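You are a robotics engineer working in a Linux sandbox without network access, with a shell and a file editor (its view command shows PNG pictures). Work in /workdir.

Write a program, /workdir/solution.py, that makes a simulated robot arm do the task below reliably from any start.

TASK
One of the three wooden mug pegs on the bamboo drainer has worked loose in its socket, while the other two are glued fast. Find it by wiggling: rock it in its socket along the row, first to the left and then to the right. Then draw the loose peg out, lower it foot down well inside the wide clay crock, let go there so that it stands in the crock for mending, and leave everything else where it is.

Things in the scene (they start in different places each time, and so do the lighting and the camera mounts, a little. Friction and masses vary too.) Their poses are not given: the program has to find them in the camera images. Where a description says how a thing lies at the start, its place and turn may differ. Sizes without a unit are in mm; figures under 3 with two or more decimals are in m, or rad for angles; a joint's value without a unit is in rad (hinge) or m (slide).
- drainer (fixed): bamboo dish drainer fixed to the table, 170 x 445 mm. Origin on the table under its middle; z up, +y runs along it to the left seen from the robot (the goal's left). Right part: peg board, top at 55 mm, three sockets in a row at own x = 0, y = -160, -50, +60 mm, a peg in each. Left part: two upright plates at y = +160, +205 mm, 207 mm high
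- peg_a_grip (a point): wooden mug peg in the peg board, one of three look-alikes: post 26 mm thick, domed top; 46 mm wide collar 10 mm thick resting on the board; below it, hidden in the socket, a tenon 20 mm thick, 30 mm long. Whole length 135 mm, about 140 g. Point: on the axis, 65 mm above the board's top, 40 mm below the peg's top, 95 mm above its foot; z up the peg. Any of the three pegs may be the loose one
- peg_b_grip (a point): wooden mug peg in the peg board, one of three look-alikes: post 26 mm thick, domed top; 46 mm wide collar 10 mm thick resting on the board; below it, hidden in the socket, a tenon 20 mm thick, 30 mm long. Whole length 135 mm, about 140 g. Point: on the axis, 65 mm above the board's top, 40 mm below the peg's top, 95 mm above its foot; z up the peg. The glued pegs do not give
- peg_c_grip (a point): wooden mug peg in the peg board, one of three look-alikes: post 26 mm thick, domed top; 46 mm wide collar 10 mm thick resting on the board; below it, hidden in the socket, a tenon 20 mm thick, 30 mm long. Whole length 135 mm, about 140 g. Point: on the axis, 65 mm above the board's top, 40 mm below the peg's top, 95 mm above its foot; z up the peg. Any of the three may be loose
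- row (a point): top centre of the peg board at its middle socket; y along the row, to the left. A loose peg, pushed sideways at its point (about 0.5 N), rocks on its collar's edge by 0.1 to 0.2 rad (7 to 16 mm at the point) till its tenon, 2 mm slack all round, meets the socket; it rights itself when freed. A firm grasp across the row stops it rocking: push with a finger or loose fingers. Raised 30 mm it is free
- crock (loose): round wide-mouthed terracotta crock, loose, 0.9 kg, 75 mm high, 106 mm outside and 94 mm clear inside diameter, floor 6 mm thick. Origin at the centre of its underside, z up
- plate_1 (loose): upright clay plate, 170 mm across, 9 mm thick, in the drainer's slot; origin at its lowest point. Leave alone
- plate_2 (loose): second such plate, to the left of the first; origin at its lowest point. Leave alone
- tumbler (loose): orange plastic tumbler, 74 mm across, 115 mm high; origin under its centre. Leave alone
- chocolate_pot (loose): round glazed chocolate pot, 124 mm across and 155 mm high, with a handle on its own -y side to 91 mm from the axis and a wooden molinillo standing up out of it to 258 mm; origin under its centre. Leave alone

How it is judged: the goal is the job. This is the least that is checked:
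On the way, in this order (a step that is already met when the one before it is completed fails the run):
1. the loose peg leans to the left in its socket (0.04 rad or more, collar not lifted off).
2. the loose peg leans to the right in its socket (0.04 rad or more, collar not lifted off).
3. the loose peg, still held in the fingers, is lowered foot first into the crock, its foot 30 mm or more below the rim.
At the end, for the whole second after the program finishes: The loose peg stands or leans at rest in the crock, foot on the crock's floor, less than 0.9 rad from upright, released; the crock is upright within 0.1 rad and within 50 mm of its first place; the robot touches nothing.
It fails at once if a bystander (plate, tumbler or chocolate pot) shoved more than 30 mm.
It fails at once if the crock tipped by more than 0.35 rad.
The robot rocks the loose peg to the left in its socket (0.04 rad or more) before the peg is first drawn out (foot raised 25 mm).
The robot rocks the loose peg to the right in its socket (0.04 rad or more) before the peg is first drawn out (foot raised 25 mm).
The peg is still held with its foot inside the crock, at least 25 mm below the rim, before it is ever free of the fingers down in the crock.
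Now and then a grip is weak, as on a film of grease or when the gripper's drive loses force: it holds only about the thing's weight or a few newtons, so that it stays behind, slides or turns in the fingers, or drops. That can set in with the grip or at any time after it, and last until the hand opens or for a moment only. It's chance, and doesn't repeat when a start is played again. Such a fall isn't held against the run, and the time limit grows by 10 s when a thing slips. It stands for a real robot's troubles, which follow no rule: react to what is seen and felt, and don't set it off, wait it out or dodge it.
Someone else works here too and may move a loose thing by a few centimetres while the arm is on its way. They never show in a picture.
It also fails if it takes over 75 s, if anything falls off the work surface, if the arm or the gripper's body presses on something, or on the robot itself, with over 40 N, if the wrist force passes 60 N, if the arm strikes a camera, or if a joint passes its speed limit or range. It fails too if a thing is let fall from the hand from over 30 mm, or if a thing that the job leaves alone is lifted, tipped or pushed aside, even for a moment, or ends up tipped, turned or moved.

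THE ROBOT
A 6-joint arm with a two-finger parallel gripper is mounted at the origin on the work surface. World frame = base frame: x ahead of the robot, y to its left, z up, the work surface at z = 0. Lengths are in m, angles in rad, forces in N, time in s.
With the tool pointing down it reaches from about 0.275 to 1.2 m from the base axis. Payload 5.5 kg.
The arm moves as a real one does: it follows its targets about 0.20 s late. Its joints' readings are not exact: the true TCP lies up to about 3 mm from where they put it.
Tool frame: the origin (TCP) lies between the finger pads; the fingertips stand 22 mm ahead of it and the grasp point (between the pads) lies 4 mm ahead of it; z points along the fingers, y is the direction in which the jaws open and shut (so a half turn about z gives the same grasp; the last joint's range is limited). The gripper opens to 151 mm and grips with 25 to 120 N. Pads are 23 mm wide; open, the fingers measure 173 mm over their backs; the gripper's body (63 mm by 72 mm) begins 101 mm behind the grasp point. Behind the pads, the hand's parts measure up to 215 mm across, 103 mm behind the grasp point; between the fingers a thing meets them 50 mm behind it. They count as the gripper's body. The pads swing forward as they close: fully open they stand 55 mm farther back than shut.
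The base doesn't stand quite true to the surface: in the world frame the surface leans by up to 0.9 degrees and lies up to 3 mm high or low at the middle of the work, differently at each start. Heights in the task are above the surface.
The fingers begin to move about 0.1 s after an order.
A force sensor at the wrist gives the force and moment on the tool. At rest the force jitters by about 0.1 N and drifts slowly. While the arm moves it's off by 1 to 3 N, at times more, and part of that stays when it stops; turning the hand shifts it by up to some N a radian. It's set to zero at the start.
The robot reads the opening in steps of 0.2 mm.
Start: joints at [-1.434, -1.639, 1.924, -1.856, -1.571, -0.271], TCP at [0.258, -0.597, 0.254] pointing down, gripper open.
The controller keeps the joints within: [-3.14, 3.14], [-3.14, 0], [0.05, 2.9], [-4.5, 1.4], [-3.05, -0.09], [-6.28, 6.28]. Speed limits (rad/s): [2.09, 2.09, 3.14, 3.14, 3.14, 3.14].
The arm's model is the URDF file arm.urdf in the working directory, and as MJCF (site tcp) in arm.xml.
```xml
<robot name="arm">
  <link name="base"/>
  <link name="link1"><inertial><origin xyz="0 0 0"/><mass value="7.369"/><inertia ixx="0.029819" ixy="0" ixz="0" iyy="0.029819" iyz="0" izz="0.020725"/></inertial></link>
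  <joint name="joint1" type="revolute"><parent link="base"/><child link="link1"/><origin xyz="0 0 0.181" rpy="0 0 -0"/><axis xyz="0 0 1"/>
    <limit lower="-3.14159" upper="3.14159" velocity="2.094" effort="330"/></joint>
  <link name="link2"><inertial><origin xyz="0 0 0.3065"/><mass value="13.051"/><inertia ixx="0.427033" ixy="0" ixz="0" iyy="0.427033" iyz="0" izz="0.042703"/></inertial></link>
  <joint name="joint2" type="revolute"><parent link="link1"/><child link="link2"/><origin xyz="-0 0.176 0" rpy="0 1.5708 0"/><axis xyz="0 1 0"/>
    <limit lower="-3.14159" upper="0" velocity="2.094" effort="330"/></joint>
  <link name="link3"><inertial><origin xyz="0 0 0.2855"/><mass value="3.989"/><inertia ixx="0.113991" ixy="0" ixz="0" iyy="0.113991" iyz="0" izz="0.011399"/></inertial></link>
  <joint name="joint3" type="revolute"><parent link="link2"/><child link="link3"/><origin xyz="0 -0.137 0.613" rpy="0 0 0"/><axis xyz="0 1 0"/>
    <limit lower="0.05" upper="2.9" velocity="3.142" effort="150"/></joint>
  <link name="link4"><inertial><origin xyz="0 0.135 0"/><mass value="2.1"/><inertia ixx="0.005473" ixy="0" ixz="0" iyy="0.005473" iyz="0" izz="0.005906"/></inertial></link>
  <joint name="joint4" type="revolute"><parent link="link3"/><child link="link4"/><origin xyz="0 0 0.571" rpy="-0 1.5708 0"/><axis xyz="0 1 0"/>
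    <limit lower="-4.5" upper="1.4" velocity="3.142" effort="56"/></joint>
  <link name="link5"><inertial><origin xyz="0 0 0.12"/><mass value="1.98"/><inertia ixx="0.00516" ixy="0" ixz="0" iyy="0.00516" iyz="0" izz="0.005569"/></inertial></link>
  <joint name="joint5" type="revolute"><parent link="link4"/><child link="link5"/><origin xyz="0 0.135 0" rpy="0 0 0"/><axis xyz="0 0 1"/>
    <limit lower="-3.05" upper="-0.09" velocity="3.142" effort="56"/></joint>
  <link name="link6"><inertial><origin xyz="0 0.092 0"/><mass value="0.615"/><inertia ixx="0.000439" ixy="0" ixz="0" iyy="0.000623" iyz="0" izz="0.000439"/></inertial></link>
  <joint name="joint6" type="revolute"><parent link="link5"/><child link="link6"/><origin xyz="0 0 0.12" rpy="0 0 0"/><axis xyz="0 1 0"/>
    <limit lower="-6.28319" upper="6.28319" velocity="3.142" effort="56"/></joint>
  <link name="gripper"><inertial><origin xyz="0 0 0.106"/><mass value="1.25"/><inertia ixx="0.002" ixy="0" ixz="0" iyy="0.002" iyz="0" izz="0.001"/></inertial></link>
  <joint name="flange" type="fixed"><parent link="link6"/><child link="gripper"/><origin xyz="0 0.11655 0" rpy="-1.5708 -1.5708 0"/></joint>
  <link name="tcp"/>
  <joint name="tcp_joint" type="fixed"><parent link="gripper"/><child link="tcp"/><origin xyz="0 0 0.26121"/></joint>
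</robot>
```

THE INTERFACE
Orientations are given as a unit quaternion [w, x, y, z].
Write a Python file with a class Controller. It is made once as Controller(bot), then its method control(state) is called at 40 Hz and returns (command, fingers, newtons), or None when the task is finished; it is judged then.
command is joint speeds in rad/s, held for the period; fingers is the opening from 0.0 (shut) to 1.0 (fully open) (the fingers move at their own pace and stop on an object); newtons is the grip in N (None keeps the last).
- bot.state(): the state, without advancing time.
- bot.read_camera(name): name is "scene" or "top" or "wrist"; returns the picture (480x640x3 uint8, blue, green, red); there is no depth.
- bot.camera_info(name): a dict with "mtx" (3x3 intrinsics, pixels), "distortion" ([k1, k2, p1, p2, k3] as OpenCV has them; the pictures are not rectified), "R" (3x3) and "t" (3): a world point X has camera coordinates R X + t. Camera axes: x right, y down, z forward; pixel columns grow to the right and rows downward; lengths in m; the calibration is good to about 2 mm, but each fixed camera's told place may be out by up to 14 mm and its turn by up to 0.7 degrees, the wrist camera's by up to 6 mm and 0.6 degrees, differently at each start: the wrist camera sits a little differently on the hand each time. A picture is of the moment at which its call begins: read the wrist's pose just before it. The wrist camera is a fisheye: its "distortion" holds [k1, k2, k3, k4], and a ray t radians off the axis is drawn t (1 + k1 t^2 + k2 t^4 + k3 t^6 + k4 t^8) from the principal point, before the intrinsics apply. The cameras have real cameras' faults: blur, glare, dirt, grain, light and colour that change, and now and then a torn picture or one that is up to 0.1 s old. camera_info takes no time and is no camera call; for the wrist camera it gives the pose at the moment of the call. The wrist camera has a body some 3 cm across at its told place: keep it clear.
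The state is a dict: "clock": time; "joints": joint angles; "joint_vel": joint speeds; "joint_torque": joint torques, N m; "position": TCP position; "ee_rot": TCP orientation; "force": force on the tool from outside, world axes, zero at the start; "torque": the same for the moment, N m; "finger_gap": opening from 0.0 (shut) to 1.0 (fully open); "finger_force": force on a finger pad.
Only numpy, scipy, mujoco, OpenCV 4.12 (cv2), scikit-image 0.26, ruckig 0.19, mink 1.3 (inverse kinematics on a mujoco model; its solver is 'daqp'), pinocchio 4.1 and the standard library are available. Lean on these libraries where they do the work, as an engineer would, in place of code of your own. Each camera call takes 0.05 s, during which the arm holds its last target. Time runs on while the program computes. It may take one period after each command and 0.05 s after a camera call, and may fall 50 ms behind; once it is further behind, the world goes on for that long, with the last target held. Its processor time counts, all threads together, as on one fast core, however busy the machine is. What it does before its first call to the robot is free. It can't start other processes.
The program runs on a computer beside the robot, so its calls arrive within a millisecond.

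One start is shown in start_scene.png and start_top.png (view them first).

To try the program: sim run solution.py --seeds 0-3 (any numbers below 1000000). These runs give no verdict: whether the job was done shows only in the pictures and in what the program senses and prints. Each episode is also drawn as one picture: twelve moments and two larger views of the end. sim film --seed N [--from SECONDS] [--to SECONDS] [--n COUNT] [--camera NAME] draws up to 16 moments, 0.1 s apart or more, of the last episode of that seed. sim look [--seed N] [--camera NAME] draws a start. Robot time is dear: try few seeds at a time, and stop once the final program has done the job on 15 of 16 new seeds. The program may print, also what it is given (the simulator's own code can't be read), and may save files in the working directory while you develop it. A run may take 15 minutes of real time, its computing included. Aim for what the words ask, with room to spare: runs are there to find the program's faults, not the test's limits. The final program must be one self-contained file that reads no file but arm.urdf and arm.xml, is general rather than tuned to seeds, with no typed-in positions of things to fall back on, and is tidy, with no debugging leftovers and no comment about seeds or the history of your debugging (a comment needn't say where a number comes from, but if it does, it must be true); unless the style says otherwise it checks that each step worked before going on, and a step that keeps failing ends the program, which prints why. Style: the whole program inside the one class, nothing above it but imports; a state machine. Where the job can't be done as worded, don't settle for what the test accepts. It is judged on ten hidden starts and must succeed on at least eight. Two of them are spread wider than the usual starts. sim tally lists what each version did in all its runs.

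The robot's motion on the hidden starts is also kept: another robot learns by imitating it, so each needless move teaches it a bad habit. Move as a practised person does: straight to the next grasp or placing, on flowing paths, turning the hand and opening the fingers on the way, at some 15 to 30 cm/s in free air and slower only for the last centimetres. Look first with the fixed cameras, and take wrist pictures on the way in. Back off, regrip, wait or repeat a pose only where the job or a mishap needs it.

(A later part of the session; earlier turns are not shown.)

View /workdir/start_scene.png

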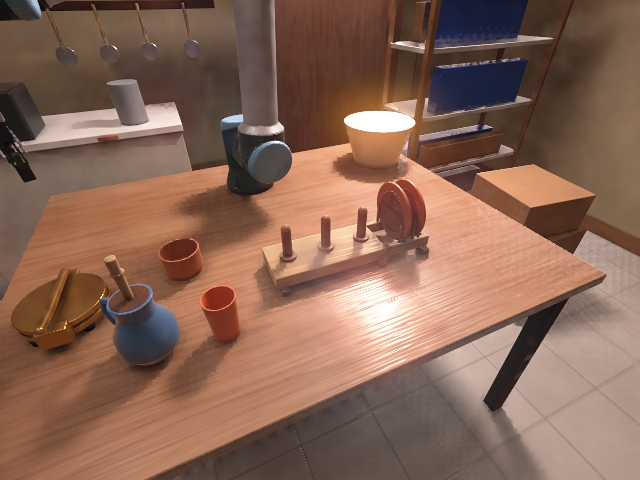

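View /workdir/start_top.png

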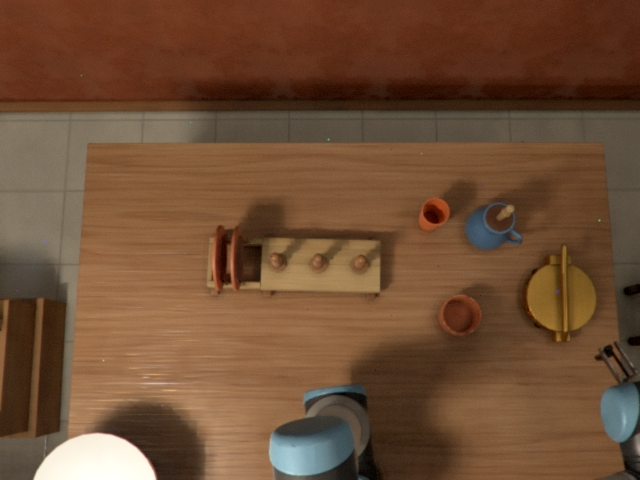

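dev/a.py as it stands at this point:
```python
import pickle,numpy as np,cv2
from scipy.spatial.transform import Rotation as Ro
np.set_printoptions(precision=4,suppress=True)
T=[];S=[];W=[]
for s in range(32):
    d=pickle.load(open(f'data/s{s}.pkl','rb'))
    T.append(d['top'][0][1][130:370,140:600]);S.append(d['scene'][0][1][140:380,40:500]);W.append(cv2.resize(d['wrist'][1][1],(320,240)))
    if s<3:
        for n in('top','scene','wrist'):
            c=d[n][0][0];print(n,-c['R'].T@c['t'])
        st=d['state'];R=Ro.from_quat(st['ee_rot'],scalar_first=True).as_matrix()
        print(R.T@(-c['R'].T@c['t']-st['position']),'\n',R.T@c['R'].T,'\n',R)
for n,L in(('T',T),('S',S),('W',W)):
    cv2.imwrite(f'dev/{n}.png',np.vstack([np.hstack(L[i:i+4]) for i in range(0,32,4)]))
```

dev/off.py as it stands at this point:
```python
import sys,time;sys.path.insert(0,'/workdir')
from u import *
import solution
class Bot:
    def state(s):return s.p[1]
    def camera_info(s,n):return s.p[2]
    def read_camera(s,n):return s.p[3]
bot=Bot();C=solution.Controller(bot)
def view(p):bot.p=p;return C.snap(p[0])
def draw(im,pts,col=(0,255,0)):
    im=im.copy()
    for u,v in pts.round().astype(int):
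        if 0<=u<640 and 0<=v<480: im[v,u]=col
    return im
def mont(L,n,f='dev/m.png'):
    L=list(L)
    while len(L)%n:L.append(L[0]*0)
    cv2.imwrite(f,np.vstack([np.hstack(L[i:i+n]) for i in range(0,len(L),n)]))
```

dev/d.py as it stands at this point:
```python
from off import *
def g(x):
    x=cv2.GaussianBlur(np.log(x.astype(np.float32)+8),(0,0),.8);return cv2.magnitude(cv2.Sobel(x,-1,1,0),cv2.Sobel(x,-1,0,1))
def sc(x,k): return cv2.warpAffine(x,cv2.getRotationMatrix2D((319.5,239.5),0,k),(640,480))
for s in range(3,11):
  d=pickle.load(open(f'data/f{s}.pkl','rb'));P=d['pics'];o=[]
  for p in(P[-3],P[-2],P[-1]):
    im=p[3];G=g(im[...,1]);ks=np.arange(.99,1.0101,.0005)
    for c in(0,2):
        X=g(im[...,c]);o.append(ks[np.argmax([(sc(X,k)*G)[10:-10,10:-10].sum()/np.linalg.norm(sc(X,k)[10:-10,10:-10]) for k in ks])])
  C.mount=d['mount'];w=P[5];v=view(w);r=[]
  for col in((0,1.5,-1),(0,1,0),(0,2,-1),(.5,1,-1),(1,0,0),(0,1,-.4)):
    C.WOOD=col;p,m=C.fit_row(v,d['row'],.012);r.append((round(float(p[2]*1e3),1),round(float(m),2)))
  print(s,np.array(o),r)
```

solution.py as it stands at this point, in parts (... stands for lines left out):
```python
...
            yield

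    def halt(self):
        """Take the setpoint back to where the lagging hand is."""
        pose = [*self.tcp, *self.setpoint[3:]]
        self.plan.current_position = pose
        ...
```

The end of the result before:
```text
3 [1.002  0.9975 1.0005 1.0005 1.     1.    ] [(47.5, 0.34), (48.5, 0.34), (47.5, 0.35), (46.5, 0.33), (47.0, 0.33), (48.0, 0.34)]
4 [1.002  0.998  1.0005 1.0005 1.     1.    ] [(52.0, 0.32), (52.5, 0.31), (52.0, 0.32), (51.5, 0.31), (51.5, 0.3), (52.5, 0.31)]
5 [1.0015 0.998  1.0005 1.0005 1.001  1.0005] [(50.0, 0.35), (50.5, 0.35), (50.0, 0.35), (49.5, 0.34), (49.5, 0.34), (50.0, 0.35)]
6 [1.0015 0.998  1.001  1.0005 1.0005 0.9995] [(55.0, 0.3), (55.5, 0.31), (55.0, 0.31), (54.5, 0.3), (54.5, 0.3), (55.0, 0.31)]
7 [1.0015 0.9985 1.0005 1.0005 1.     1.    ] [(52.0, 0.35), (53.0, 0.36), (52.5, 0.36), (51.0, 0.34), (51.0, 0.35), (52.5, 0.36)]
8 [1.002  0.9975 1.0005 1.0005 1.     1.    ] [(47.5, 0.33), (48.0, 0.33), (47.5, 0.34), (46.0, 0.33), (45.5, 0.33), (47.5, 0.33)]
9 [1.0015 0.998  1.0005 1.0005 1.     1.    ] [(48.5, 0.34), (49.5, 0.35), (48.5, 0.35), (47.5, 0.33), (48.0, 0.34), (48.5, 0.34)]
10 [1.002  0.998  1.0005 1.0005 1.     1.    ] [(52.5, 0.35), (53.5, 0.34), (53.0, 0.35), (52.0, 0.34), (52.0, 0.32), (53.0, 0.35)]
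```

```bash
cd /workdir; cp solution.py dev/v1.py; cat > solution.py <<'E'
import collections
import itertools

import cv2
import mink
import mujoco
import numpy as np
import ruckig
from scipy import fft
from scipy.spatial.transform import Rotation


class Controller:
    """Finds the loose mug peg by rocking it between loose fingers and stands it in the crock.

    A state machine. Each state is a generator that yields once a control period and returns the next state:

        survey > approach > straddle > wiggle > grasp > draw > carry > lower > release > done
                            straddle < pass_on < wiggle         (the peg is glued)
                     straddle < search < put_back < draw        (the grip is weak)
                     carry < pick_up < search                   (the peg has fallen)

    A hand pose is (x, y, z, yaw, tilt), the tilt being about the jaws' axis. A peg's pose is (foot, axis).
    """

    DT = 0.025
    TRIES = 4

    # The hand
    STROKE = 0.151
    LINK = 0.0793
    TIP = 0.022
    GRASP_POINT = np.array([0.0, 0.0, 0.004])
    WRIST_BACK = 0.378

    # The things; the board's corners are given from its middle socket
    BOARD_TOP = 0.055
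    BOARD = ((-0.070, 0.070), (-0.165, 0.160))
    PLATES = ((-0.085, 0.085), (0.200, 0.265), (0.0, 0.152))
    PITCH = 0.110
    TENON = 0.030
    POST = 0.026
    CROCK_RIM = 0.075
    CROCK_RADIUS = 0.053
    CROCK_FLOOR = 0.006
    LYING = np.pi / 2 + 0.12
    UP = np.array([0.0, 0.0, 1.0])

    # Heights above the table: of the TCP, but of the peg's foot for CARRY
    LOOK = 0.250
    HOVER = 0.205
    WIGGLE = 0.138
    GRIP = 0.122
    CARRY = 0.135
    LOOSE_GAP = 0.040
    LEAST_GIVE = 0.003

    # Weights on log blue, green and red under which a thing is darker than what surrounds it
    WOOD = (0.0, 1.4, -1.0)
    CLAY = (0.0, 1.0, -1.0)
    BLUE = (-1.0, 0.0, 1.0)
    BLACK = (0.0, 0.0, 1.0)

    # The plan of the table on which things are searched for
    CELL = 0.004
    MAP_ORIGIN = np.array([0.15, -0.72])
    MAP_SHAPE = (216, 360)

    def __init__(self, bot):
        cv2.setNumThreads(1)
        self.bot = bot
        self.arm = mink.Configuration(mujoco.MjModel.from_xml_path("arm.xml"))
        self.task = mink.FrameTask("tcp", "site", position_cost=1.0, orientation_cost=0.5)
        self.otg = ruckig.Ruckig(5, self.DT)
        self.plan = ruckig.InputParameter(5)
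        self.step = ruckig.OutputParameter(5)
        self.plan.synchronization = ruckig.Synchronization.Phase
        self.plan.max_acceleration = [0.9, 0.9, 0.9, 3.0, 2.5]
        self.plan.max_jerk = [12.0, 12.0, 12.0, 40.0, 30.0]
        self.log_table = np.log(np.arange(256, dtype=np.float32) + 8)
        self.make_shapes()

        self.gap, self.grip = self.STROKE, 30.0
        self.mount = np.zeros(3)    # correction to the wrist camera's told place, tool axes
        self.row = None             # the middle socket's x, y, z and the row's yaw
        self.peg = -1               # the socket at hand: -1 right, 0 middle, 1 left
        self.rocked = False
        self.held = None            # the peg in the fingers: length below the grasp point, offset, angle
        self.lowered = False
        self.failures = collections.Counter()
        self.state, self.activity = None, None

    def control(self, state):
        self.sense(state)
        if self.state is None:
            self.arm.update(state["joints"])
            self.plan.current_position = [*self.tcp, np.arctan2(self.rot[1, 0], self.rot[0, 0]), 0.0]
            self.aim(self.setpoint, 0.1)
            self.enter("survey")
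        if self.held is not None and self.opening < self.POST - 0.008:
            self.held = None
            self.enter("release" if self.lowered else self.retry("search", "the peg slipped out of the fingers"))
        while self.state != "done":
            try:
                next(self.activity)
                return self.servo(), self.gap / self.STROKE, self.grip
            except StopIteration as end:
                self.enter(end.value)
        return None

    def enter(self, state):
        self.state = state
        self.activity = None if state == "done" else getattr(self, state)()

    def retry(self, state, reason):
        self.failures[reason] += 1
        if self.failures[reason] >= self.TRIES:
            print(f"Giving up after {self.TRIES} tries: {reason}.")
            return "done"
        print(f"{self.clock:.1f} s: {reason}.")
        return state

    # ------------------------------------------------------------------ states

    def survey(self):
        """Find the things from above, and the wrist camera's true place from where it sees the fingers."""
        yield
        top = self.snap("top")
        board = self.search_map(top, self.WOOD, self.BOARD_TOP, self.board_templates)[0]
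        crock = self.search_map(top, self.CLAY, self.CROCK_RIM, self.crock_templates)[0]
        pot = self.search_map(top, self.BLUE, 0.06, self.pot_templates)[0]
        rims = self.search_map(top, self.CLAY, 0.11, self.tumbler_templates, count=6)
        shift, fingers = self.fit_mount(self.snap("wrist"))
        if min(board[0], crock[0], fingers) < 0.35:
            return self.retry("survey", "the drainer, the crock or the fingers cannot be made out")
        self.mount += shift
        self.row = np.array([*board[1], self.BOARD_TOP, board[2]])
        self.crock, self.pot = crock[1], pot[1]
        self.tumbler = next((place for _, place, _ in rims if self.span(place, self.crock) > 0.07
                             and self.span(place, self.pot) > 0.08), rims[0][1])
        return "approach"

    def approach(self):
        """Go to the first peg, correcting the row's place from the wrist on the way in."""
        self.gap = self.LOOSE_GAP
        told = self.row[:2].copy()
        for via in self.skirt([self.pot], 0.15, self.over_peg(0)):
            yield from self.move([*via, self.LOOK, self.row[3], 0], 0.29, 0.08)
        if not (yield from self.close_in(lambda: self.over_peg(self.HOVER), self.see_row, 0.29)):
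            return self.retry("approach", "the wrist camera cannot make out the pegs")
        error = self.row[:2] - told
        self.crock, self.pot, self.tumbler = self.crock + error, self.pot + error, self.tumbler + error
        return "straddle"

    def straddle(self):
        """Come down with a finger either side of the peg, the jaws along the row."""
        height = self.GRIP if self.rocked else self.WIGGLE
        self.aim(self.over_peg(height), 0.14)
        while self.tcp[2] > self.table + self.HOVER - 0.015:
            yield
        self.see_row(span=0.006, level=self.row[2])
        if not (yield from self.descend(self.over_peg(height), 0.14)):
            yield from self.move(self.over_peg(self.HOVER), 0.15)
            return self.retry("approach", "a finger struck the peg")
        self.middle = 0.0
        return "grasp" if self.rocked else "wiggle"

    def wiggle(self):
        """Push the peg to the left and, if it gives, to the right, measuring how far it gives."""
        touch, left = yield from self.push(1)
        if touch is not None and left - touch < self.LEAST_GIVE:
            return "pass_on"
        if touch is not None:
            yield from self.move(self.over_peg(self.WIGGLE, touch - 0.012), 0.04, 0.002)
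            touch, right = yield from self.push(-1)
            if touch is not None and touch - right > self.LEAST_GIVE:
                self.rocked, self.middle = True, (left + right) / 2
                return "grasp"
        yield from self.leave_peg()
        return self.retry("approach", "the peg was not felt to rock both ways")

    def pass_on(self):
        """Hop from a glued peg to the next."""
        yield from self.leave_peg()
        if self.peg == 1:
            self.peg = -1
            return self.retry("approach", "none of the pegs gave")
        self.peg += 1
        yield from self.move(self.over_peg(self.HOVER), 0.25, 0.012)
        return "straddle"

    def grasp(self):
        """Let the peg right itself and take hold of it."""
        yield from self.move(self.over_peg(self.setpoint[2] - self.table, self.middle), 0.05, 0.008)
        yield from self.move(self.over_peg(self.GRIP, self.middle), 0.06)
        yield from self.settle(0.004)
        if not (yield from self.close_fingers()):
            return self.retry("search", "the fingers closed on nothing")
        self.held = np.array([self.tcp[2] - self.GRASP_POINT[2] - self.row[2] + self.TENON, 0.0, 0.0])
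        self.see_held(self.snap("wrist"), free=[1])
        return "draw"

    def draw(self):
        """Pull the peg straight out, checking that it comes along."""
        length = self.held[0]
        self.aim(self.over_peg(self.GRIP + 0.055, self.middle), 0.10)
        while self.tcp[2] < self.table + self.GRIP + 0.018:
            if self.force[2] - self.rest[2] < -25:
                self.halt()
                return self.retry("put_back", "the peg sticks in its socket")
            yield
        self.see_held(self.snap("wrist"))
        if self.held[0] - length > 0.005 or self.pad_force < self.grip / 3:
            return self.retry("put_back", "the grip is weak")
        yield from self.move(self.over_peg(self.CARRY + self.held[0], self.middle), 0.20, 0.060)
        self.yaw, self.lean = self.row[3], 0.0
        self.route = self.skirt([self.socket(k) for k in range(self.peg - 1, -2, -1)], 0.065, self.crock)
        self.height = self.CARRY
        return "carry"

    def put_back(self):
        """Seat the peg again and let go, for a fresh grip."""
        self.held = None
        yield from self.touch_down(self.over_peg(self.GRIP, self.middle), 0.025)
        self.gap = self.LOOSE_GAP
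        yield from self.pause(0.4)
        if self.fit_peg(self.snap("wrist"), self.seated(self.peg))[0] > 0.3:
            return "grasp"
        return "search"

    def carry(self):
        """Take the peg round the glued ones to the crock, which is looked at again on the way in."""
        for via in self.route:
            yield from self.move([*via, *self.over_crock(self.height)[2:]], 0.26, 0.035)
        self.route = []
        if not (yield from self.close_in(lambda: self.over_crock(self.height), self.see_crock, 0.26)):
            return self.retry("carry", "the wrist camera cannot make out the crock")
        return "lower"

    def lower(self):
        """Lower the peg foot first until it is felt to stand on the crock's floor."""
        self.aim(self.over_crock(self.CROCK_FLOOR + 0.010), 0.14)
        while self.foot_height() > self.CROCK_RIM + 0.045:
            yield
        expected = self.crock
        self.see_crock()
        if self.span(self.crock, expected) > 0.012:
            return self.retry("carry", "the crock has moved")
        yield from self.touch_down(self.over_crock(self.CROCK_FLOOR), 0.010)
        if not self.lowered:
            yield from self.move(self.over_crock(self.height), 0.12)
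            return self.retry("carry", "the peg met the crock's rim")
        return "release"

    def release(self):
        """Let go, rise clear and check that the peg is in the crock."""
        expected = None if self.held is None else self.held_pose(self.tcp, self.rot, self.held)
        self.held, self.gap = None, 0.046
        yield from self.pause(0.3)
        yield from self.move([*self.setpoint[:2], self.table + self.HOVER, *self.setpoint[3:]], 0.16)
        yield from self.settle(0.008)
        if expected is not None:
            match, (_, axis) = self.fit_peg(self.snap("wrist"), expected)
            if match > 0.3 and axis[2] > np.cos(0.12):
                print(f"Done: the {('right', 'middle', 'left')[self.peg + 1]} peg was loose and stands in the crock.")
                return "done"
        return "search"

    def search(self):
        """Find a peg that is out of the fingers, once it has come to rest."""
        self.gap = self.LOOSE_GAP
        lost = self.tcp[:2].copy()
        at_socket = self.span(lost, self.socket(self.peg)) < 0.02
        if at_socket:
            yield from self.move(self.over_peg(self.HOVER), 0.15)
            yield from self.pause(0.4)
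            if self.fit_peg(self.snap("wrist"), self.seated(self.peg))[0] > 0.3:
                return "straddle"
        back = 0.0 if self.span(lost, self.crock) < 0.03 else 0.10
        yield from self.move([*lost, self.table + self.LOOK, *self.setpoint[3:]], 0.2, 0.04)
        for x, y in ((-back, 0), (-0.18, -0.08), (0.04, 0), (-0.10, 0.15), (-0.10, -0.20)):
            spot = lost + (x, y)
            spot *= max(1.0, 0.31 / np.linalg.norm(spot))
            yield from self.move([*spot, self.table + self.LOOK + 0.04, self.row[3], 0], 0.22)
            yield from self.settle(0.002)
            self.fallen = yield from self.watch_peg()
            if self.fallen is None:
                continue
            foot, axis = self.fallen
            if self.lowered and self.span(foot, self.crock) < self.CROCK_RADIUS and axis[2] > np.cos(0.9):
                print("Done: the loose peg is at rest in the crock.")
                return "done"
            self.lowered = False
            if np.linalg.norm(foot - self.seated(self.peg)[0]) < 0.012:
                yield from self.move(self.over_peg(self.HOVER), 0.2, 0.004)
                return "straddle"
            return "pick_up"
        return self.retry("search", "the fallen peg cannot be found")

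    def pick_up(self):
        """Take the fallen peg with the hand tilted, so that tilting it back stands the peg up."""
        choice = self.plan_grasp(*self.fallen)
        if choice is None:
            return self.retry("search", "there is no room to take hold of the fallen peg")
        pose, self.gap = choice
        above = [*pose[:2], self.table + self.LOOK, *pose[3:]]
        yield from self.move(above, 0.22, 0.01)
        yield from self.move(pose + [0, 0, 0.07, 0, 0], 0.15)
        yield from self.settle(0.003)
        match, seen = self.fit_peg(self.snap("wrist"), self.fallen, span=0.021)
        choice = self.plan_grasp(*seen, like=pose) if match > 0.25 else None
        if choice is None:
            return self.retry("search", "the fallen peg is not where it was seen")
        pose, self.gap = choice
        if (yield from self.touch_down(pose, 0.012, overrun=0.0)):
            yield from self.move(self.setpoint + [0, 0, 0.005, 0, 0], 0.05)
        yield from self.settle(0.002)
        if not (yield from self.close_fingers()):
            return self.retry("search", "the fingers closed on nothing")
        foot, axis = self.rot.T @ (seen[0] - self.tcp) - self.GRASP_POINT, self.rot.T @ seen[1]
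        angle = np.arctan2(axis[0], -axis[2])
        self.held = np.array([-foot @ axis, foot @ [np.cos(angle), 0, np.sin(angle)], angle])
        in_crock = self.span(seen[0], self.crock) < self.CROCK_RADIUS
        self.height, self.route = (self.CARRY if in_crock else 0.20), []
        yield from self.move([*pose[:2], self.table + self.height + 0.09, *pose[3:]], 0.16, 0.04)
        self.see_held(self.snap("wrist"), free=[0, 1, 2])
        self.yaw, self.lean = self.plan_placing()
        return "carry"

    # ------------------------------------------------------------------ steps within states

    def close_in(self, target, look, speed):
        """Head for target(), which look() corrects, until two pictures agree on it; one may be stale or torn."""
        seen = []
        for distance in (0.13, 0.035, 0.010, 0.004, 0.004, 0.004):
            self.aim(target(), speed)
            while self.span(self.tcp, target()) > distance or self.turn_left() > 4 * distance:
                yield
            if look():
                if any(self.span(target(), place) < 0.004 for place in seen):
                    return True
                seen.append(target())
            yield from self.pause(0.05)
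        return False

    def push(self, side):
        """Move along the row until the peg resists. Returns where a pad first touched it and where it stopped."""
        along = self.spin(self.row[3])[:, 1]
        self.aim(self.over_peg(self.WIGGLE, side * 0.030), 0.016)
        touch, end = None, self.clock + 4.0
        while self.pad_force > 0.1 and side < 0 and self.clock < end:
            yield
        while True:
            at = (self.tcp - self.over_peg(0)[:3]) @ along
            if touch is None and self.pad_force > 0.1:
                touch = at
            if self.pad_force > 2.5 or side * at > 0.028 or self.clock > end:
                self.halt()
                return touch, at
            yield

    def leave_peg(self):
        yield from self.move(self.over_peg(self.WIGGLE + 0.003), 0.08, 0.004)
        yield from self.move(self.over_peg(self.HOVER), 0.20, 0.025)

    def close_fingers(self):
        self.rest, self.gap = self.force, 0.0
        end = self.clock + 0.8
        while self.pad_force < self.grip / 2 and self.clock < end:
            yield
        yield
        return abs(self.opening - self.POST) < 0.005

    def descend(self, pose, speed):
        """Move down to a pose. False if the hand is stopped on the way."""
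        self.aim(pose, speed)
        rest = self.force[2]
        while np.linalg.norm(self.tcp - pose[:3]) > 0.006:
            if self.force[2] - rest > 10:
                self.halt()
                return False
            yield
        return True

    def touch_down(self, pose, slow, overrun=0.014):
        """Move down to about a pose, the last part slowly, and stop at a contact. True if there was one."""
        forces = collections.deque([self.force[2]] * 8, maxlen=8)
        self.aim(pose + [0, 0, slow, 0, 0], 0.14)
        while self.tcp[2] > pose[2] - overrun + 0.001:
            if self.setpoint[2] < pose[2] + slow + 0.002:
                self.aim(pose - [0, 0, overrun, 0, 0], 0.018)
            if self.held is not None and self.foot_height() < self.CROCK_RIM - 0.040:
                self.lowered = True
            braking = self.tcp[2] - self.setpoint[2] > 0.007
            if self.force[2] - np.mean(list(forces)[:5]) > (8.0 if braking else 2.5):
                self.halt()
                return True
            forces.append(self.force[2])
            yield
        return False

    def watch_peg(self):
        """The pose of the fallen peg once two pictures agree on it, or None."""
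        last = None
        for _ in range(6):
            match, pose = self.locate_peg(self.snap("wrist"))
            if match < 0.3:
                if last is None:
                    return None
                pose = None
            elif last is not None and self.span(pose[0], last[0]) < 0.004 and pose[1] @ last[1] > np.cos(0.1):
                return pose
            last = pose
            yield from self.pause(0.3)
        return None

    # ------------------------------------------------------------------ places

    @property
    def table(self):
        return self.row[2] - self.BOARD_TOP

    @staticmethod
    def span(a, b):
        return np.hypot(a[0] - b[0], a[1] - b[1])

    def socket(self, k):
        return self.row[:3] + k * self.PITCH * self.spin(self.row[3])[:, 1]

    def seated(self, k):
        return self.socket(k) - self.TENON * self.UP, self.UP

    def over_peg(self, height, aside=0.0):
        return np.array([*self.socket(self.peg + aside / self.PITCH)[:2], self.table + height, self.row[3], 0.0])

    def held_pose(self, tcp, rot, held):
        length, offset, angle = held
        axis, across = np.array([np.sin(angle), 0, -np.cos(angle)]), np.array([np.cos(angle), 0, np.sin(angle)])
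        return tcp + rot @ (self.GRASP_POINT + offset * across - length * axis), rot @ axis

    def foot_height(self):
        return self.held_pose(self.tcp, self.rot, self.held)[0][2] - self.table

    def over_crock(self, height):
        """The hand pose that holds the peg over the crock's centre with its foot at a height."""
        tilt = self.lean - self.held[2] if abs(self.held[2]) > 0.08 else 0.0
        foot, axis = self.held_pose(np.zeros(3), self.hand_rotation(self.yaw, tilt), self.held)
        return np.array([*(self.crock - (foot + self.TENON * axis)[:2]), self.table + height - foot[2], self.yaw, tilt])

    def skirt(self, posts, room, goal):
        """Waypoints that keep the way to the goal clear of upright things, passing on the robot's side."""
        here, route = self.setpoint[:2], []
        for post in posts:
            way = (goal[:2] - here) / self.span(goal, here)
            ahead, aside = (post[:2] - here) @ way, np.linalg.det([way, post[:2] - here])
            if 0 < ahead < self.span(goal, here) and abs(aside) < 0.85 * room:
                side = np.array([way[1], -way[0]])
                here = post[:2] - room * side * np.sign(side[0])
                route.append(here)
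        return route

    def room(self, pose, gap, spot):
        """The least distance from the hand at a pose to the table and the things on it."""
        rot = self.hand_rotation(*pose[3:])
        if np.linalg.norm((pose[:3] - self.WRIST_BACK * rot[:, 2])[:2]) < 0.30:
            return -1.0
        fingers, links = self.hand_parts(gap)
        points = np.vstack([*fingers, *links, *self.hand_parts(self.POST)[0], self.hand_body]) @ rot.T + pose[:3]
        z = points[:, 2] - self.table
        x, y, _ = ((points - self.row[:3]) @ self.spin(self.row[3])).T

        def block(xs, ys, top):
            return np.max([xs[0] - x, x - xs[1], ys[0] - y, y - ys[1], z - top], axis=0)

        def post(centre, radius, top):
            return np.maximum(self.span(points.T, centre) - radius, z - top)

        unsurveyed = np.maximum(points[:, 1] - min(self.crock[1], spot[1]) + 0.12, z - 0.12)
        wall = np.maximum(np.abs(self.span(points.T, self.crock) - self.CROCK_RADIUS + 0.003) - 0.003, z - self.CROCK_RIM)
        return np.min([z, unsurveyed, wall, block(self.BOARD[0], (self.BOARD[1][0], self.PLATES[1][1]), self.BOARD_TOP),
                       block(*self.PLATES[:2], 0.207), post(self.tumbler, 0.055, 0.125), post(self.pot, 0.10, 0.27),
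                       *[post(self.socket(k), 0.020, 0.165) for k in (-1, 0, 1) if k != self.peg]])

    def plan_grasp(self, foot, axis, like=None):
        """The hand pose and opening that take a peg with room to spare and most nearly along its axis."""
        lean, heading = np.arccos(axis[2]), np.arctan2(axis[1], axis[0])
        if lean < 0.1:
            heading = self.row[3]
        post = foot + np.arange(0.045, 0.123, 0.002)[:, None] * axis
        best = (-np.inf, None)
        for side, slant, length, rise, gap in itertools.product(
                (1, -1), np.arange(0, min(lean, 0.9) + 0.01, 0.15), (0.095, 0.112), (0.002, 0.007, 0.012), (0.056, 0.040)):
            turn = (heading + (side < 0) * np.pi - self.row[3] + np.pi) % (2 * np.pi) - np.pi
            pose = np.array([*(foot + length * axis + rise * self.UP), self.row[3] + turn, side * slant])
            if like is not None and np.abs(pose[3:] - like[3:]).max() > 0.35:
                continue
            local = (post - pose[:3]) @ self.hand_rotation(*pose[3:])
            gripped = 0.002 * np.sum((np.abs(local[:, 0]) < 0.010) & (np.abs(local[:, 2] - 0.004) < 0.015))
            room = self.room(pose, gap, foot) if gripped > 0.015 else -1.0
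            merit = (150 * min(room, 0.006) + 15 * gripped + 15 * gap - 3 * max(0.6, lean - slant) - 0.5 * slant
                     - 0.15 * abs(turn) - 0.5 * side * slant - 10 * length)
            if room > 0.001 and merit > best[0]:
                best = (merit, (pose, gap))
        return best[1]

    def plan_placing(self):
        """The hand's yaw and the peg's lean for putting a peg that is held aslant into the crock."""
        start, best = self.setpoint, (-np.inf, None)
        for turn, lean in itertools.product(np.arange(-3.0, 3.1, 0.25), (0.0, 0.15, 0.3, 0.45)):
            self.yaw, self.lean = start[3] + turn, np.copysign(lean, self.held[2])
            pose = self.over_crock(self.CROCK_FLOOR)
            way = np.linspace(start, self.over_crock(self.height), 5)[1:]
            room = min(self.room(step, 0.046, self.crock) for step in [pose, *way])
            merit = (500 * min(room, 0.004) - 0.4 * abs(turn) - 3 * lean - 10 * max(0, abs(pose[4]) - 1.05)
                     - 2 * max(0, abs(self.yaw) - 4))
            if merit > best[0]:
                best = (merit, (self.yaw, self.lean))
        return best[1]

    # ------------------------------------------------------------------ motion

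    def sense(self, state):
        self.clock = state["clock"]
        self.tcp = np.array(state["position"])
        self.rot = Rotation.from_quat(state["ee_rot"], scalar_first=True).as_matrix()
        self.force = np.array(state["force"])
        self.opening = state["finger_gap"] * self.STROKE
        self.pad_force = state["finger_force"]

    @staticmethod
    def spin(yaw):
        c, s = np.cos(yaw), np.sin(yaw)
        return np.array([[c, -s, 0], [s, c, 0], [0, 0, 1]])

    def hand_rotation(self, yaw, tilt):
        c, s = np.cos(tilt), np.sin(tilt)
        return self.spin(yaw) @ [[c, 0, -s], [0, -1, 0], [-s, 0, -c]]

    @property
    def setpoint(self):
        return np.array(self.plan.current_position)

    def turn_left(self):
        return np.abs(self.setpoint - self.plan.target_position)[3:].max()

    def aim(self, pose, speed):
        way = np.abs(np.asarray(pose)[:3] - self.setpoint[:3]) + 1e-9
        share = np.maximum(way / np.linalg.norm(way), 0.4)
        self.plan.target_position = list(pose)
        self.plan.max_velocity = [*(speed * share), 1.2, 0.8]

    def servo(self):
        """Advance the setpoint one period and return the joint speeds that follow it."""
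        self.otg.update(self.plan, self.step)
        self.step.pass_to_input(self.plan)
        pose = self.setpoint
        turn = mink.SO3.from_matrix(self.hand_rotation(*pose[3:]))
        self.task.set_target(mink.SE3.from_rotation_and_translation(turn, pose[:3]))
        speeds = mink.solve_ik(self.arm, [self.task], self.DT, "daqp", damping=1e-6)
        speeds /= max(1.0, np.abs(speeds).max() / 1.7)
        self.arm.integrate_inplace(speeds, self.DT)
        return speeds

    def move(self, pose, speed, within=0.001):
        """Head for a pose; a wide `within` hands over early, so that the next move rounds the corner."""
        self.aim(pose, speed)
        while np.linalg.norm(self.setpoint[:3] - pose[:3]) > within or self.turn_left() > 10 * within:
            yield

    def settle(self, within):
        end = self.clock + 1.0
        while np.linalg.norm(self.tcp - self.plan.target_position[:3]) > within and self.clock < end:
            yield

    def halt(self):
        """Take the setpoint back to where the lagging hand is."""
        self.plan.current_position = self.plan.target_position = [*self.tcp, *self.setpoint[3:]]
        self.plan.current_velocity = self.plan.current_acceleration = [0.0] * 5

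    def pause(self, seconds):
        end = self.clock + seconds
        while self.clock < end:
            yield

    # ------------------------------------------------------------------ shapes, as point sets of convex parts

    @staticmethod
    def ring(radius, z=0.0, count=20):
        angle = np.arange(count) * 2 * np.pi / count
        return np.c_[radius * np.cos(angle), radius * np.sin(angle), np.full(count, z)]

    @staticmethod
    def grid(*ranges):
        return np.stack(np.meshgrid(*ranges, indexing="ij"), axis=-1).reshape(-1, len(ranges))

    def make_shapes(self):
        ring, grid, steps = self.ring, self.grid, np.linspace
        dome = [ring(0.013 * np.cos(a), 0.122 + 0.013 * np.sin(a)) for a in steps(0, 1.4, 5)]
        self.peg_parts = [np.vstack([ring(0.013, 0.040), *dome]), np.vstack([ring(0.023, 0.030), ring(0.023, 0.040)]),
                          np.vstack([ring(0.010, 0.0), ring(0.010, 0.030)])]
        self.crock_part = np.vstack([ring(self.CROCK_RADIUS, self.CROCK_RIM, 36), ring(self.CROCK_RADIUS, 0.018, 36),
                                     ring(0.044, 0.0, 36)])
        self.hand_body = np.vstack([grid(steps(-0.036, 0.036, 3), steps(-0.036, 0.036, 3), steps(-0.15, -0.097, 3)),
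                                    grid(steps(-0.05, 0.05, 4), steps(-0.06, 0.06, 4), steps(-0.30, -0.17, 5)),
                                    grid(steps(-0.07, 0.07, 4), steps(-0.07, 0.07, 4), steps(-0.45, -0.33, 4)),
                                    grid(steps(0.07, 0.12, 3), steps(-0.04, 0.005, 3), steps(-0.225, -0.175, 3))])

        def circle(radius, count, y=0.0):
            return np.c_[ring(radius, 0, count)[:, :2] + (0, y), ring(1, 0, count)[:, :2]]

        (x0, x1), (y0, y1) = self.BOARD
        board = np.vstack([grid([x0], steps(y0, y1, 40), [1], [0]), grid([x1], steps(y0, y1, 40), [-1], [0]),
                           grid(steps(x0, x1, 20), [y0], [0], [1]), grid(steps(x0, x1, 20), [y1], [0], [-1]),
                           *[circle(0.022, 24, k * self.PITCH) for k in (-1, 0, 1)]])
        lying = np.vstack([grid(steps(0.046, 0.120, 12), [-0.013, 0.013], [0], [1]),
                           grid(steps(0.003, 0.024, 6), [-0.010, 0.010], [0], [1]),
                           grid([0.030, 0.040], [-0.021, -0.018, -0.015, 0.015, 0.018, 0.021], [1], [0]),
                           grid([0.0], steps(-0.007, 0.007, 4), [1], [0]),
                           [(0.122 + 0.013 * np.cos(a), 0.013 * np.sin(a), np.cos(a), np.sin(a)) for a in steps(-1.2, 1.2, 9)]])
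        self.board_templates = self.templates(board, np.arange(-0.8, 0.81, 0.04))
        self.crock_templates = self.templates(circle(self.CROCK_RADIUS, 64))
        self.pot_templates = self.templates(circle(0.062, 64))
        self.tumbler_templates = self.templates(circle(0.037, 64))
        self.lying_templates = self.templates(lying, steps(-np.pi, np.pi, 72, endpoint=False), power=2)

    def templates(self, edges, yaws=(0.0,), power=1):
        """Spectra of a plan outline (x, y, normal) at each yaw. Power 2 ignores which side of an edge is darker."""
        spectra = {}
        for yaw in yaws:
            points, normals = (edges.view(complex) * np.exp(1j * yaw)).T
            image = np.zeros(self.MAP_SHAPE, np.complex64)
            cells = np.round([points.real / self.CELL, points.imag / self.CELL]).astype(int)
            np.add.at(image, tuple(cells), normals ** power / len(points))
            spectra[yaw] = fft.fft2(image).conj()
        return spectra

    def hand_parts(self, gap):
        """The two fingers and the two pairs of links, in the tool frame."""
        tip, inner = self.TIP - 0.001 - self.LINK + np.sqrt(self.LINK ** 2 - gap ** 2 / 4), gap / 2
        finger = self.grid((-0.0105, 0, 0.0105), (inner, inner + 0.0105), (tip - 0.036, tip - 0.018, tip))
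        links = np.linspace(self.grid((-0.018, 0.018), (inner + 0.005, inner + 0.033), [tip - 0.050]),
                            self.grid((-0.018, 0.018), (0.005, 0.036), [-0.115]), 5).reshape(-1, 3)
        return [finger, finger * (1, -1, 1)], [links, links * (1, -1, 1)]

    def peg_model(self, foot, axis):
        frame = Rotation.align_vectors(axis, self.UP)[0].as_matrix()
        return [part @ frame.T + foot for part in self.peg_parts]

    def row_model(self, row):
        turn = self.spin(row[3]).T
        feet = [row[:3] + k * self.PITCH * turn[1] - self.TENON * self.UP for k in (-1, 0, 1)]
        return [part + foot for foot in feet for part in self.peg_parts[:2]] + [self.grid(*self.BOARD, [0]) @ turn + row[:3]]

    # ------------------------------------------------------------------ seeing things

    def fit_mount(self, view):
        fingers, links = self.hand_parts(view["gap"])

        def model(shift):
            return [(part - shift) @ view["rot"].T + view["tcp"] for part in fingers + links]

        field = self.fields(self.edges(self.shade(view, self.BLACK)))
        return self.fit(view, field, model, np.zeros(3), (0.011, 0.011, 0.008), (0.001, 0.001, 0.002), (1, 1, 0, 0), 2.0)

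    def see_row(self, span=0.042, level=None):
        view = self.snap("wrist")
        field = self.fields(self.edges(self.shade(view, self.WOOD)), view)
        row, match = self.fit(view, field, self.row_model, self.row, (span, span, 0, 0), (0.003, 0.003, 0.004, 0.02),
                              [1] * 6 + [-0.4])
        if match > 0.18:
            self.row = np.array([row[0], row[1], np.clip(level or row[2], 0.046, 0.064), row[3]])
        return match > 0.18

    def see_crock(self, view=None):
        view = view or self.snap("wrist")
        hidden = []
        if self.held is not None:
            self.see_held(view)
            hidden = self.peg_model(*self.held_pose(view["tcp"], view["rot"], self.held))
        field = self.fields(self.edges(self.shade(view, self.CLAY)), view, hidden)
        centre, match = self.fit(view, field, lambda centre: [self.crock_part + [*centre, self.table]], self.crock,
                                 (0.068, 0.068), (0.004, 0.004), spacing=3.0)
        if match > 0.25:
            self.crock = centre
        return match > 0.25

    def see_held(self, view, free=(0, 2)):
        """Follow the peg as it slides or turns in the fingers."""
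        free = list(free)

        def with_free(values):
            held = self.held.copy()
            held[free] = values
            return held

        def model(values):
            return self.peg_model(*self.held_pose(view["tcp"], view["rot"], with_free(values)))

        spans, steps = np.array([0.030, 0.008, 0.2]), np.array([0.003, 0.001, 0.04])
        values, match = self.fit(view, self.contours(view), model, self.held[free], spans[free], steps[free], power=2)
        if match > 0.2:
            self.held = with_free(values)

    def fit_peg(self, view, pose, span=0.006):
        """Refine a peg's pose: its place on its support and its heading, and its lean unless it lies flat."""
        foot, axis = pose
        flat = axis[2] < 0.1
        across = np.cross(axis, self.UP if flat else [1.0, 0, 0])
        turns = np.array([across] if flat else [across, np.cross(axis, across)]) / np.linalg.norm(across)

        def moved(values):
            turned = axis + values[2:] @ turns
            return foot + [*values[:2], 0] - 0.065 * (turned - axis) * (1, 1, 0), turned / np.linalg.norm(turned)

        count = len(turns)
        values, match = self.fit(view, self.contours(view), lambda values: self.peg_model(*moved(values)), np.zeros(2 + count),
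                                 [span] * 2 + [0.06] * count, [0.003] * 2 + [0.06] * count, power=2)
        return match, moved(values)

    def locate_peg(self, view):
        """The best match among the ways a peg comes to rest: in its socket, in the crock, on the table or the board."""
        self.see_crock(view)
        guesses = [self.seated(self.peg), (np.array([*self.crock, self.table + self.CROCK_FLOOR]), self.UP)]
        for lean, out in itertools.product((0.45, 0.7), self.ring(1, 0, 14)):
            reach = 0.047 - 0.013 / np.cos(lean) - 0.063 * np.tan(lean)
            foot = [*self.crock, self.table + self.CROCK_FLOOR + 0.010 * np.sin(lean)] + reach * out
            guesses.append((foot, np.sin(lean) * out + np.cos(lean) * self.UP))
        for level, count in ((self.table, 10), (self.row[2], 10)):
            for _, place, yaw in self.search_map(view, None, level + 0.019, self.lying_templates, count):
                axis = self.spin(yaw) @ [np.sin(self.LYING), 0, np.cos(self.LYING)]
                foot = np.array([*place, level + 0.028])
                x, y, _ = (foot + 0.065 * axis - self.row[:3]) @ self.spin(self.row[3])
                on_board = abs(x) < self.BOARD[0][1] and self.BOARD[1][0] < y < self.PLATES[1][0]
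                if on_board == (level > self.table):
                    guesses.append((foot, axis))
        return max((self.fit_peg(view, guess, 0.009) for guess in guesses), key=lambda found: found[0])

    # ------------------------------------------------------------------ pictures and edges

    def snap(self, name):
        self.sense(self.bot.state())
        view = dict(self.bot.camera_info(name), tcp=self.tcp, rot=self.rot, gap=self.opening)
        view["log"] = cv2.LUT(self.bot.read_camera(name), self.log_table)
        if name == "wrist":
            view["t"] = view["t"] - view["R"] @ self.rot @ self.mount
        return view

    @staticmethod
    def project(view, points):
        local = points @ view["R"].T + view["t"]
        k = view["distortion"]
        if len(k) == 4:
            off = np.linalg.norm(local[..., :2], axis=-1, keepdims=True) + 1e-9
            angle = np.arctan2(off, local[..., 2:])
            flat = local[..., :2] / off * angle * np.polyval([*k[::-1], 1], angle ** 2)
        else:
            flat = local[..., :2] / local[..., 2:]
            flat = flat * np.polyval([k[4], k[1], k[0], 1], (flat ** 2).sum(-1, keepdims=True))
        return (flat * np.diag(view["mtx"])[:2] + view["mtx"][:2, 2]).astype(np.float32)

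    @staticmethod
    def shade(view, colour):
        return cv2.GaussianBlur(cv2.transform(view["log"], np.float32([colour])), (0, 0), 1.0)

    @staticmethod
    def edges(shade, floor=3.0):
        """Gradients scaled so that any clear edge has a length near 1, whatever the light."""
        gx, gy = cv2.Sobel(shade, -1, 1, 0), cv2.Sobel(shade, -1, 0, 1)
        size = cv2.magnitude(gx, gy)
        size += floor * np.median(size[::7, ::7]) + 0.02
        return cv2.merge([gx / size, gy / size])

    def fields(self, field, view=None, hidden=()):
        """An edge field, blurred and sharp, blanked where the hand or hidden parts are seen."""
        if view is not None:
            hand = [part @ view["rot"].T + view["tcp"] for part in sum(self.hand_parts(view["gap"]), [])]
            for part in [*hand, *hidden]:
                hull = cv2.convexHull(self.project(view, part)).astype(np.int32)
                cv2.fillConvexPoly(field, hull, (0, 0))
                cv2.polylines(field, [hull], True, (0, 0), 5)
        return cv2.GaussianBlur(field, (11, 11), 2.0), field

    def contours(self, view):
        """Edge fields with doubled angles, for the peg, which may be lighter or darker than what is behind it."""
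        if "contours" not in view:
            light, hue = (self.edges(self.shade(view, colour)).view(np.complex64) for colour in ((0.2, 0.5, 0.3), self.CLAY))
            field = light ** 2 + hue ** 2
            field /= np.maximum(np.sqrt(np.abs(field)), np.abs(field)) + 1e-3
            hidden = [part for k in (-1, 0, 1) if k != self.peg for part in self.peg_model(*self.seated(k))[:2]]
            hidden.append(self.grid(*self.PLATES) @ self.spin(self.row[3]).T + self.row[:3])
            view["contours"] = self.fields(field.view(np.float32), view, hidden)
        return view["contours"]

    def search_map(self, view, colour, height, templates, count=1):
        """The best (match, place, yaw) of plan templates on a level plane; without a colour, on the contours."""
        cells = np.indices(self.MAP_SHAPE).transpose(1, 2, 0) * self.CELL + self.MAP_ORIGIN
        pixels = self.project(view, np.dstack([cells, np.full(self.MAP_SHAPE, height)]))
        if colour is None:
            x_way = np.gradient(pixels.view(np.complex64)[..., 0], axis=0)
            field = cv2.remap(self.contours(view)[0], pixels, None, cv2.INTER_LINEAR).view(np.complex64)[..., 0]
            field = field.conj() * (x_way / np.abs(x_way)) ** 2
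        else:
            plan = cv2.remap(self.shade(view, colour), pixels, None, cv2.INTER_LINEAR, borderMode=cv2.BORDER_REPLICATE)
            field = self.edges(plan, 2.0) @ np.complex64([1j, 1])
        spectrum = fft.fft2(field)
        scores = np.array([fft.ifft2(spectrum * template).real for template in templates.values()])
        best, found = scores.max(axis=0), []
        for _ in range(count):
            i, j = np.unravel_index(best.argmax(), best.shape)
            found.append((best[i, j], cells[i, j], list(templates)[scores[:, i, j].argmax()]))
            cv2.circle(best, (int(j), int(i)), 6, -1.0, -1)
        return found

    def outline(self, view, parts, signs, spacing):
        """Sample the joint silhouette of convex parts. Returns a tracer of the samples, their normals and signs."""
        pixels = self.project(view, np.vstack(parts)).view(np.complex64).ravel()
        starts = np.cumsum([0] + [len(part) for part in parts])
        loops, samples = [], []
        for owner, (a, b) in enumerate(zip(starts, starts[1:])):
            hull = a + cv2.convexHull(pixels[a:b, None].view(np.float32), returnPoints=False).ravel()
            loop = np.append(hull, hull[0])
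            run = np.append(0, np.cumsum(np.abs(np.diff(pixels[loop]))))
            at = np.interp(np.arange(0, run[-1] - 0.01, spacing), run, np.arange(len(loop)))
            side = at.astype(int)
            loops.append(pixels[loop])
            samples.append((loop[side], loop[side + 1], at - side, np.full(len(at), owner)))
        first, second, blend, owner = (np.concatenate(column) for column in zip(*samples))

        def trace(parts, ahead=0.0):
            vertices = np.vstack(parts)
            points = vertices[first] + (vertices[second] - vertices[first]) * (blend[:, None] + ahead)
            return self.project(view, points).view(np.complex64).ravel()

        here, signs = trace(parts), np.array(signs)
        along = trace(parts, 0.05) - here
        keep = signs[owner] != 0
        for index in np.flatnonzero(signs >= 0):
            loop = loops[index]
            keep &= (owner == index) | (((here[:, None] - loop[:-1]) * np.diff(loop).conj()).imag < 0).any(axis=1)
        return lambda parts: trace(parts)[keep], (-1j * along / (np.abs(along) + 1e-9))[keep], signs[owner][keep]

    def fit(self, view, fields, model, guess, spans, steps, signs=None, spacing=4.0, power=1):
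        """Vary a model's parameters until its silhouette lies on the edges. Returns them and the match, up to 1.

        A part's sign is positive if it is dark, negative if light, and 0 if it only hides others.
        """
        params, steps = np.array(guess, float), np.array(steps, float)
        wide = self.grid(*[np.arange(-n, n + 1) for n in np.round(np.array(spans) / steps)])
        near = self.grid(*[(0, -1, 1)] * len(params))
        for field, grids in zip(fields, ([wide, near], [near, near / 2, near / 2, near / 4, near / 8])):
            parts = model(params)
            trace, normals, sign = self.outline(view, parts, signs or [1] * len(parts), spacing)
            pixels, weights = trace(parts), np.complex64(sign * normals ** power).view(np.float32)
            shifts = np.array([trace(model(params + step)) - pixels for step in np.diag(steps)]).view(np.float32)
            moved = np.zeros(len(params))
            for grid in grids:
                tried = np.float32(moved + grid)
                where = (pixels.view(np.float32) + tried @ shifts).reshape(len(tried), -1, 2)
                scores = cv2.remap(field, where, None, cv2.INTER_LINEAR).reshape(len(tried), -1) @ weights
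                moved = tried[scores.argmax()]
            params = params + moved * steps
        return params, scores.max() / len(pixels)
E
cat >> dev/off.py <<'E'
def over(im,v,parts,col=(0,255,0),signs=None):
    tr,n,s=C.outline(v,parts,signs or [1]*len(parts),3.);p=tr(parts);return draw(im,np.c_[p.real,p.imag],col)
def load(f):
    d=pickle.load(open(f'data/{f}.pkl','rb'));C.mount=d['mount'].copy();C.row=d['row'].copy();C.peg=d['peg'];C.crock=d['crock'].copy();C.held=None;return d
E
cat > dev/d.py <<'E'
from off import *
L=[]
for s in range(3,11):
  d=load(f'f{s}');w=d['pics'][-3];v=view(w);t=time.process_time()
  log=[];fp=C.fit_peg
  def rec(*a,**k): r=fp(*a,**k);log.append(r);return r
  C.fit_peg=rec;m,p=C.locate_peg(v);C.fit_peg=fp
  log.sort(key=lambda r:-r[0]);oth=[r for r in log if np.linalg.norm(r[1][0]+.07*r[1][1]-p[0]-.07*p[1])>.03][0]
  print(s,round(m,2),p,'other',round(oth[0],2),len(log),round(time.process_time()-t,2))
  L.append(over(over(w[3],v,C.peg_model(*oth[1]),(0,0,255)),v,C.peg_model(*p))[:380])
mont(L,3)
E
export OMP_NUM_THREADS=1 OPENBLAS_NUM_THREADS=1; python dev/d.py
```

View /workdir/dev/m.png

```text
3 0.47 (array([ 0.5491, -0.0416,  0.076 ]), array([-0.03  ,  0.9924, -0.1197])) other 0.44 42 1.51
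4 0.81 (array([ 0.4297, -0.2068,  0.0094]), array([-0.244 , -0.6602,  0.7104])) other 0.58 37 0.65
5 0.45 (array([0.562, 0.077, 0.078]), array([-0.0865, -0.989 , -0.1197])) other 0.45 43 0.6
6 0.7 (array([0.5046, 0.1698, 0.025 ]), array([0.0075, 0.    , 1.    ])) other 0.47 39 0.69
7 0.57 (array([ 0.4002, -0.135 ,  0.0245]), array([ 0.2898, -0.9496, -0.1195])) other 0.48 39 0.67
8 0.48 (array([0.4418, 0.2481, 0.0205]), array([ 0.0983, -0.988 , -0.1194])) other 0.44 40 0.61
9 0.51 (array([ 0.3945, -0.634 ,  0.0215]), array([-0.9731, -0.1985, -0.1173])) other 0.44 40 0.6
10 0.78 (array([ 0.3574, -0.2432,  0.0078]), array([-0.3807,  0.042 ,  0.9237])) other 0.54 40 0.64
```

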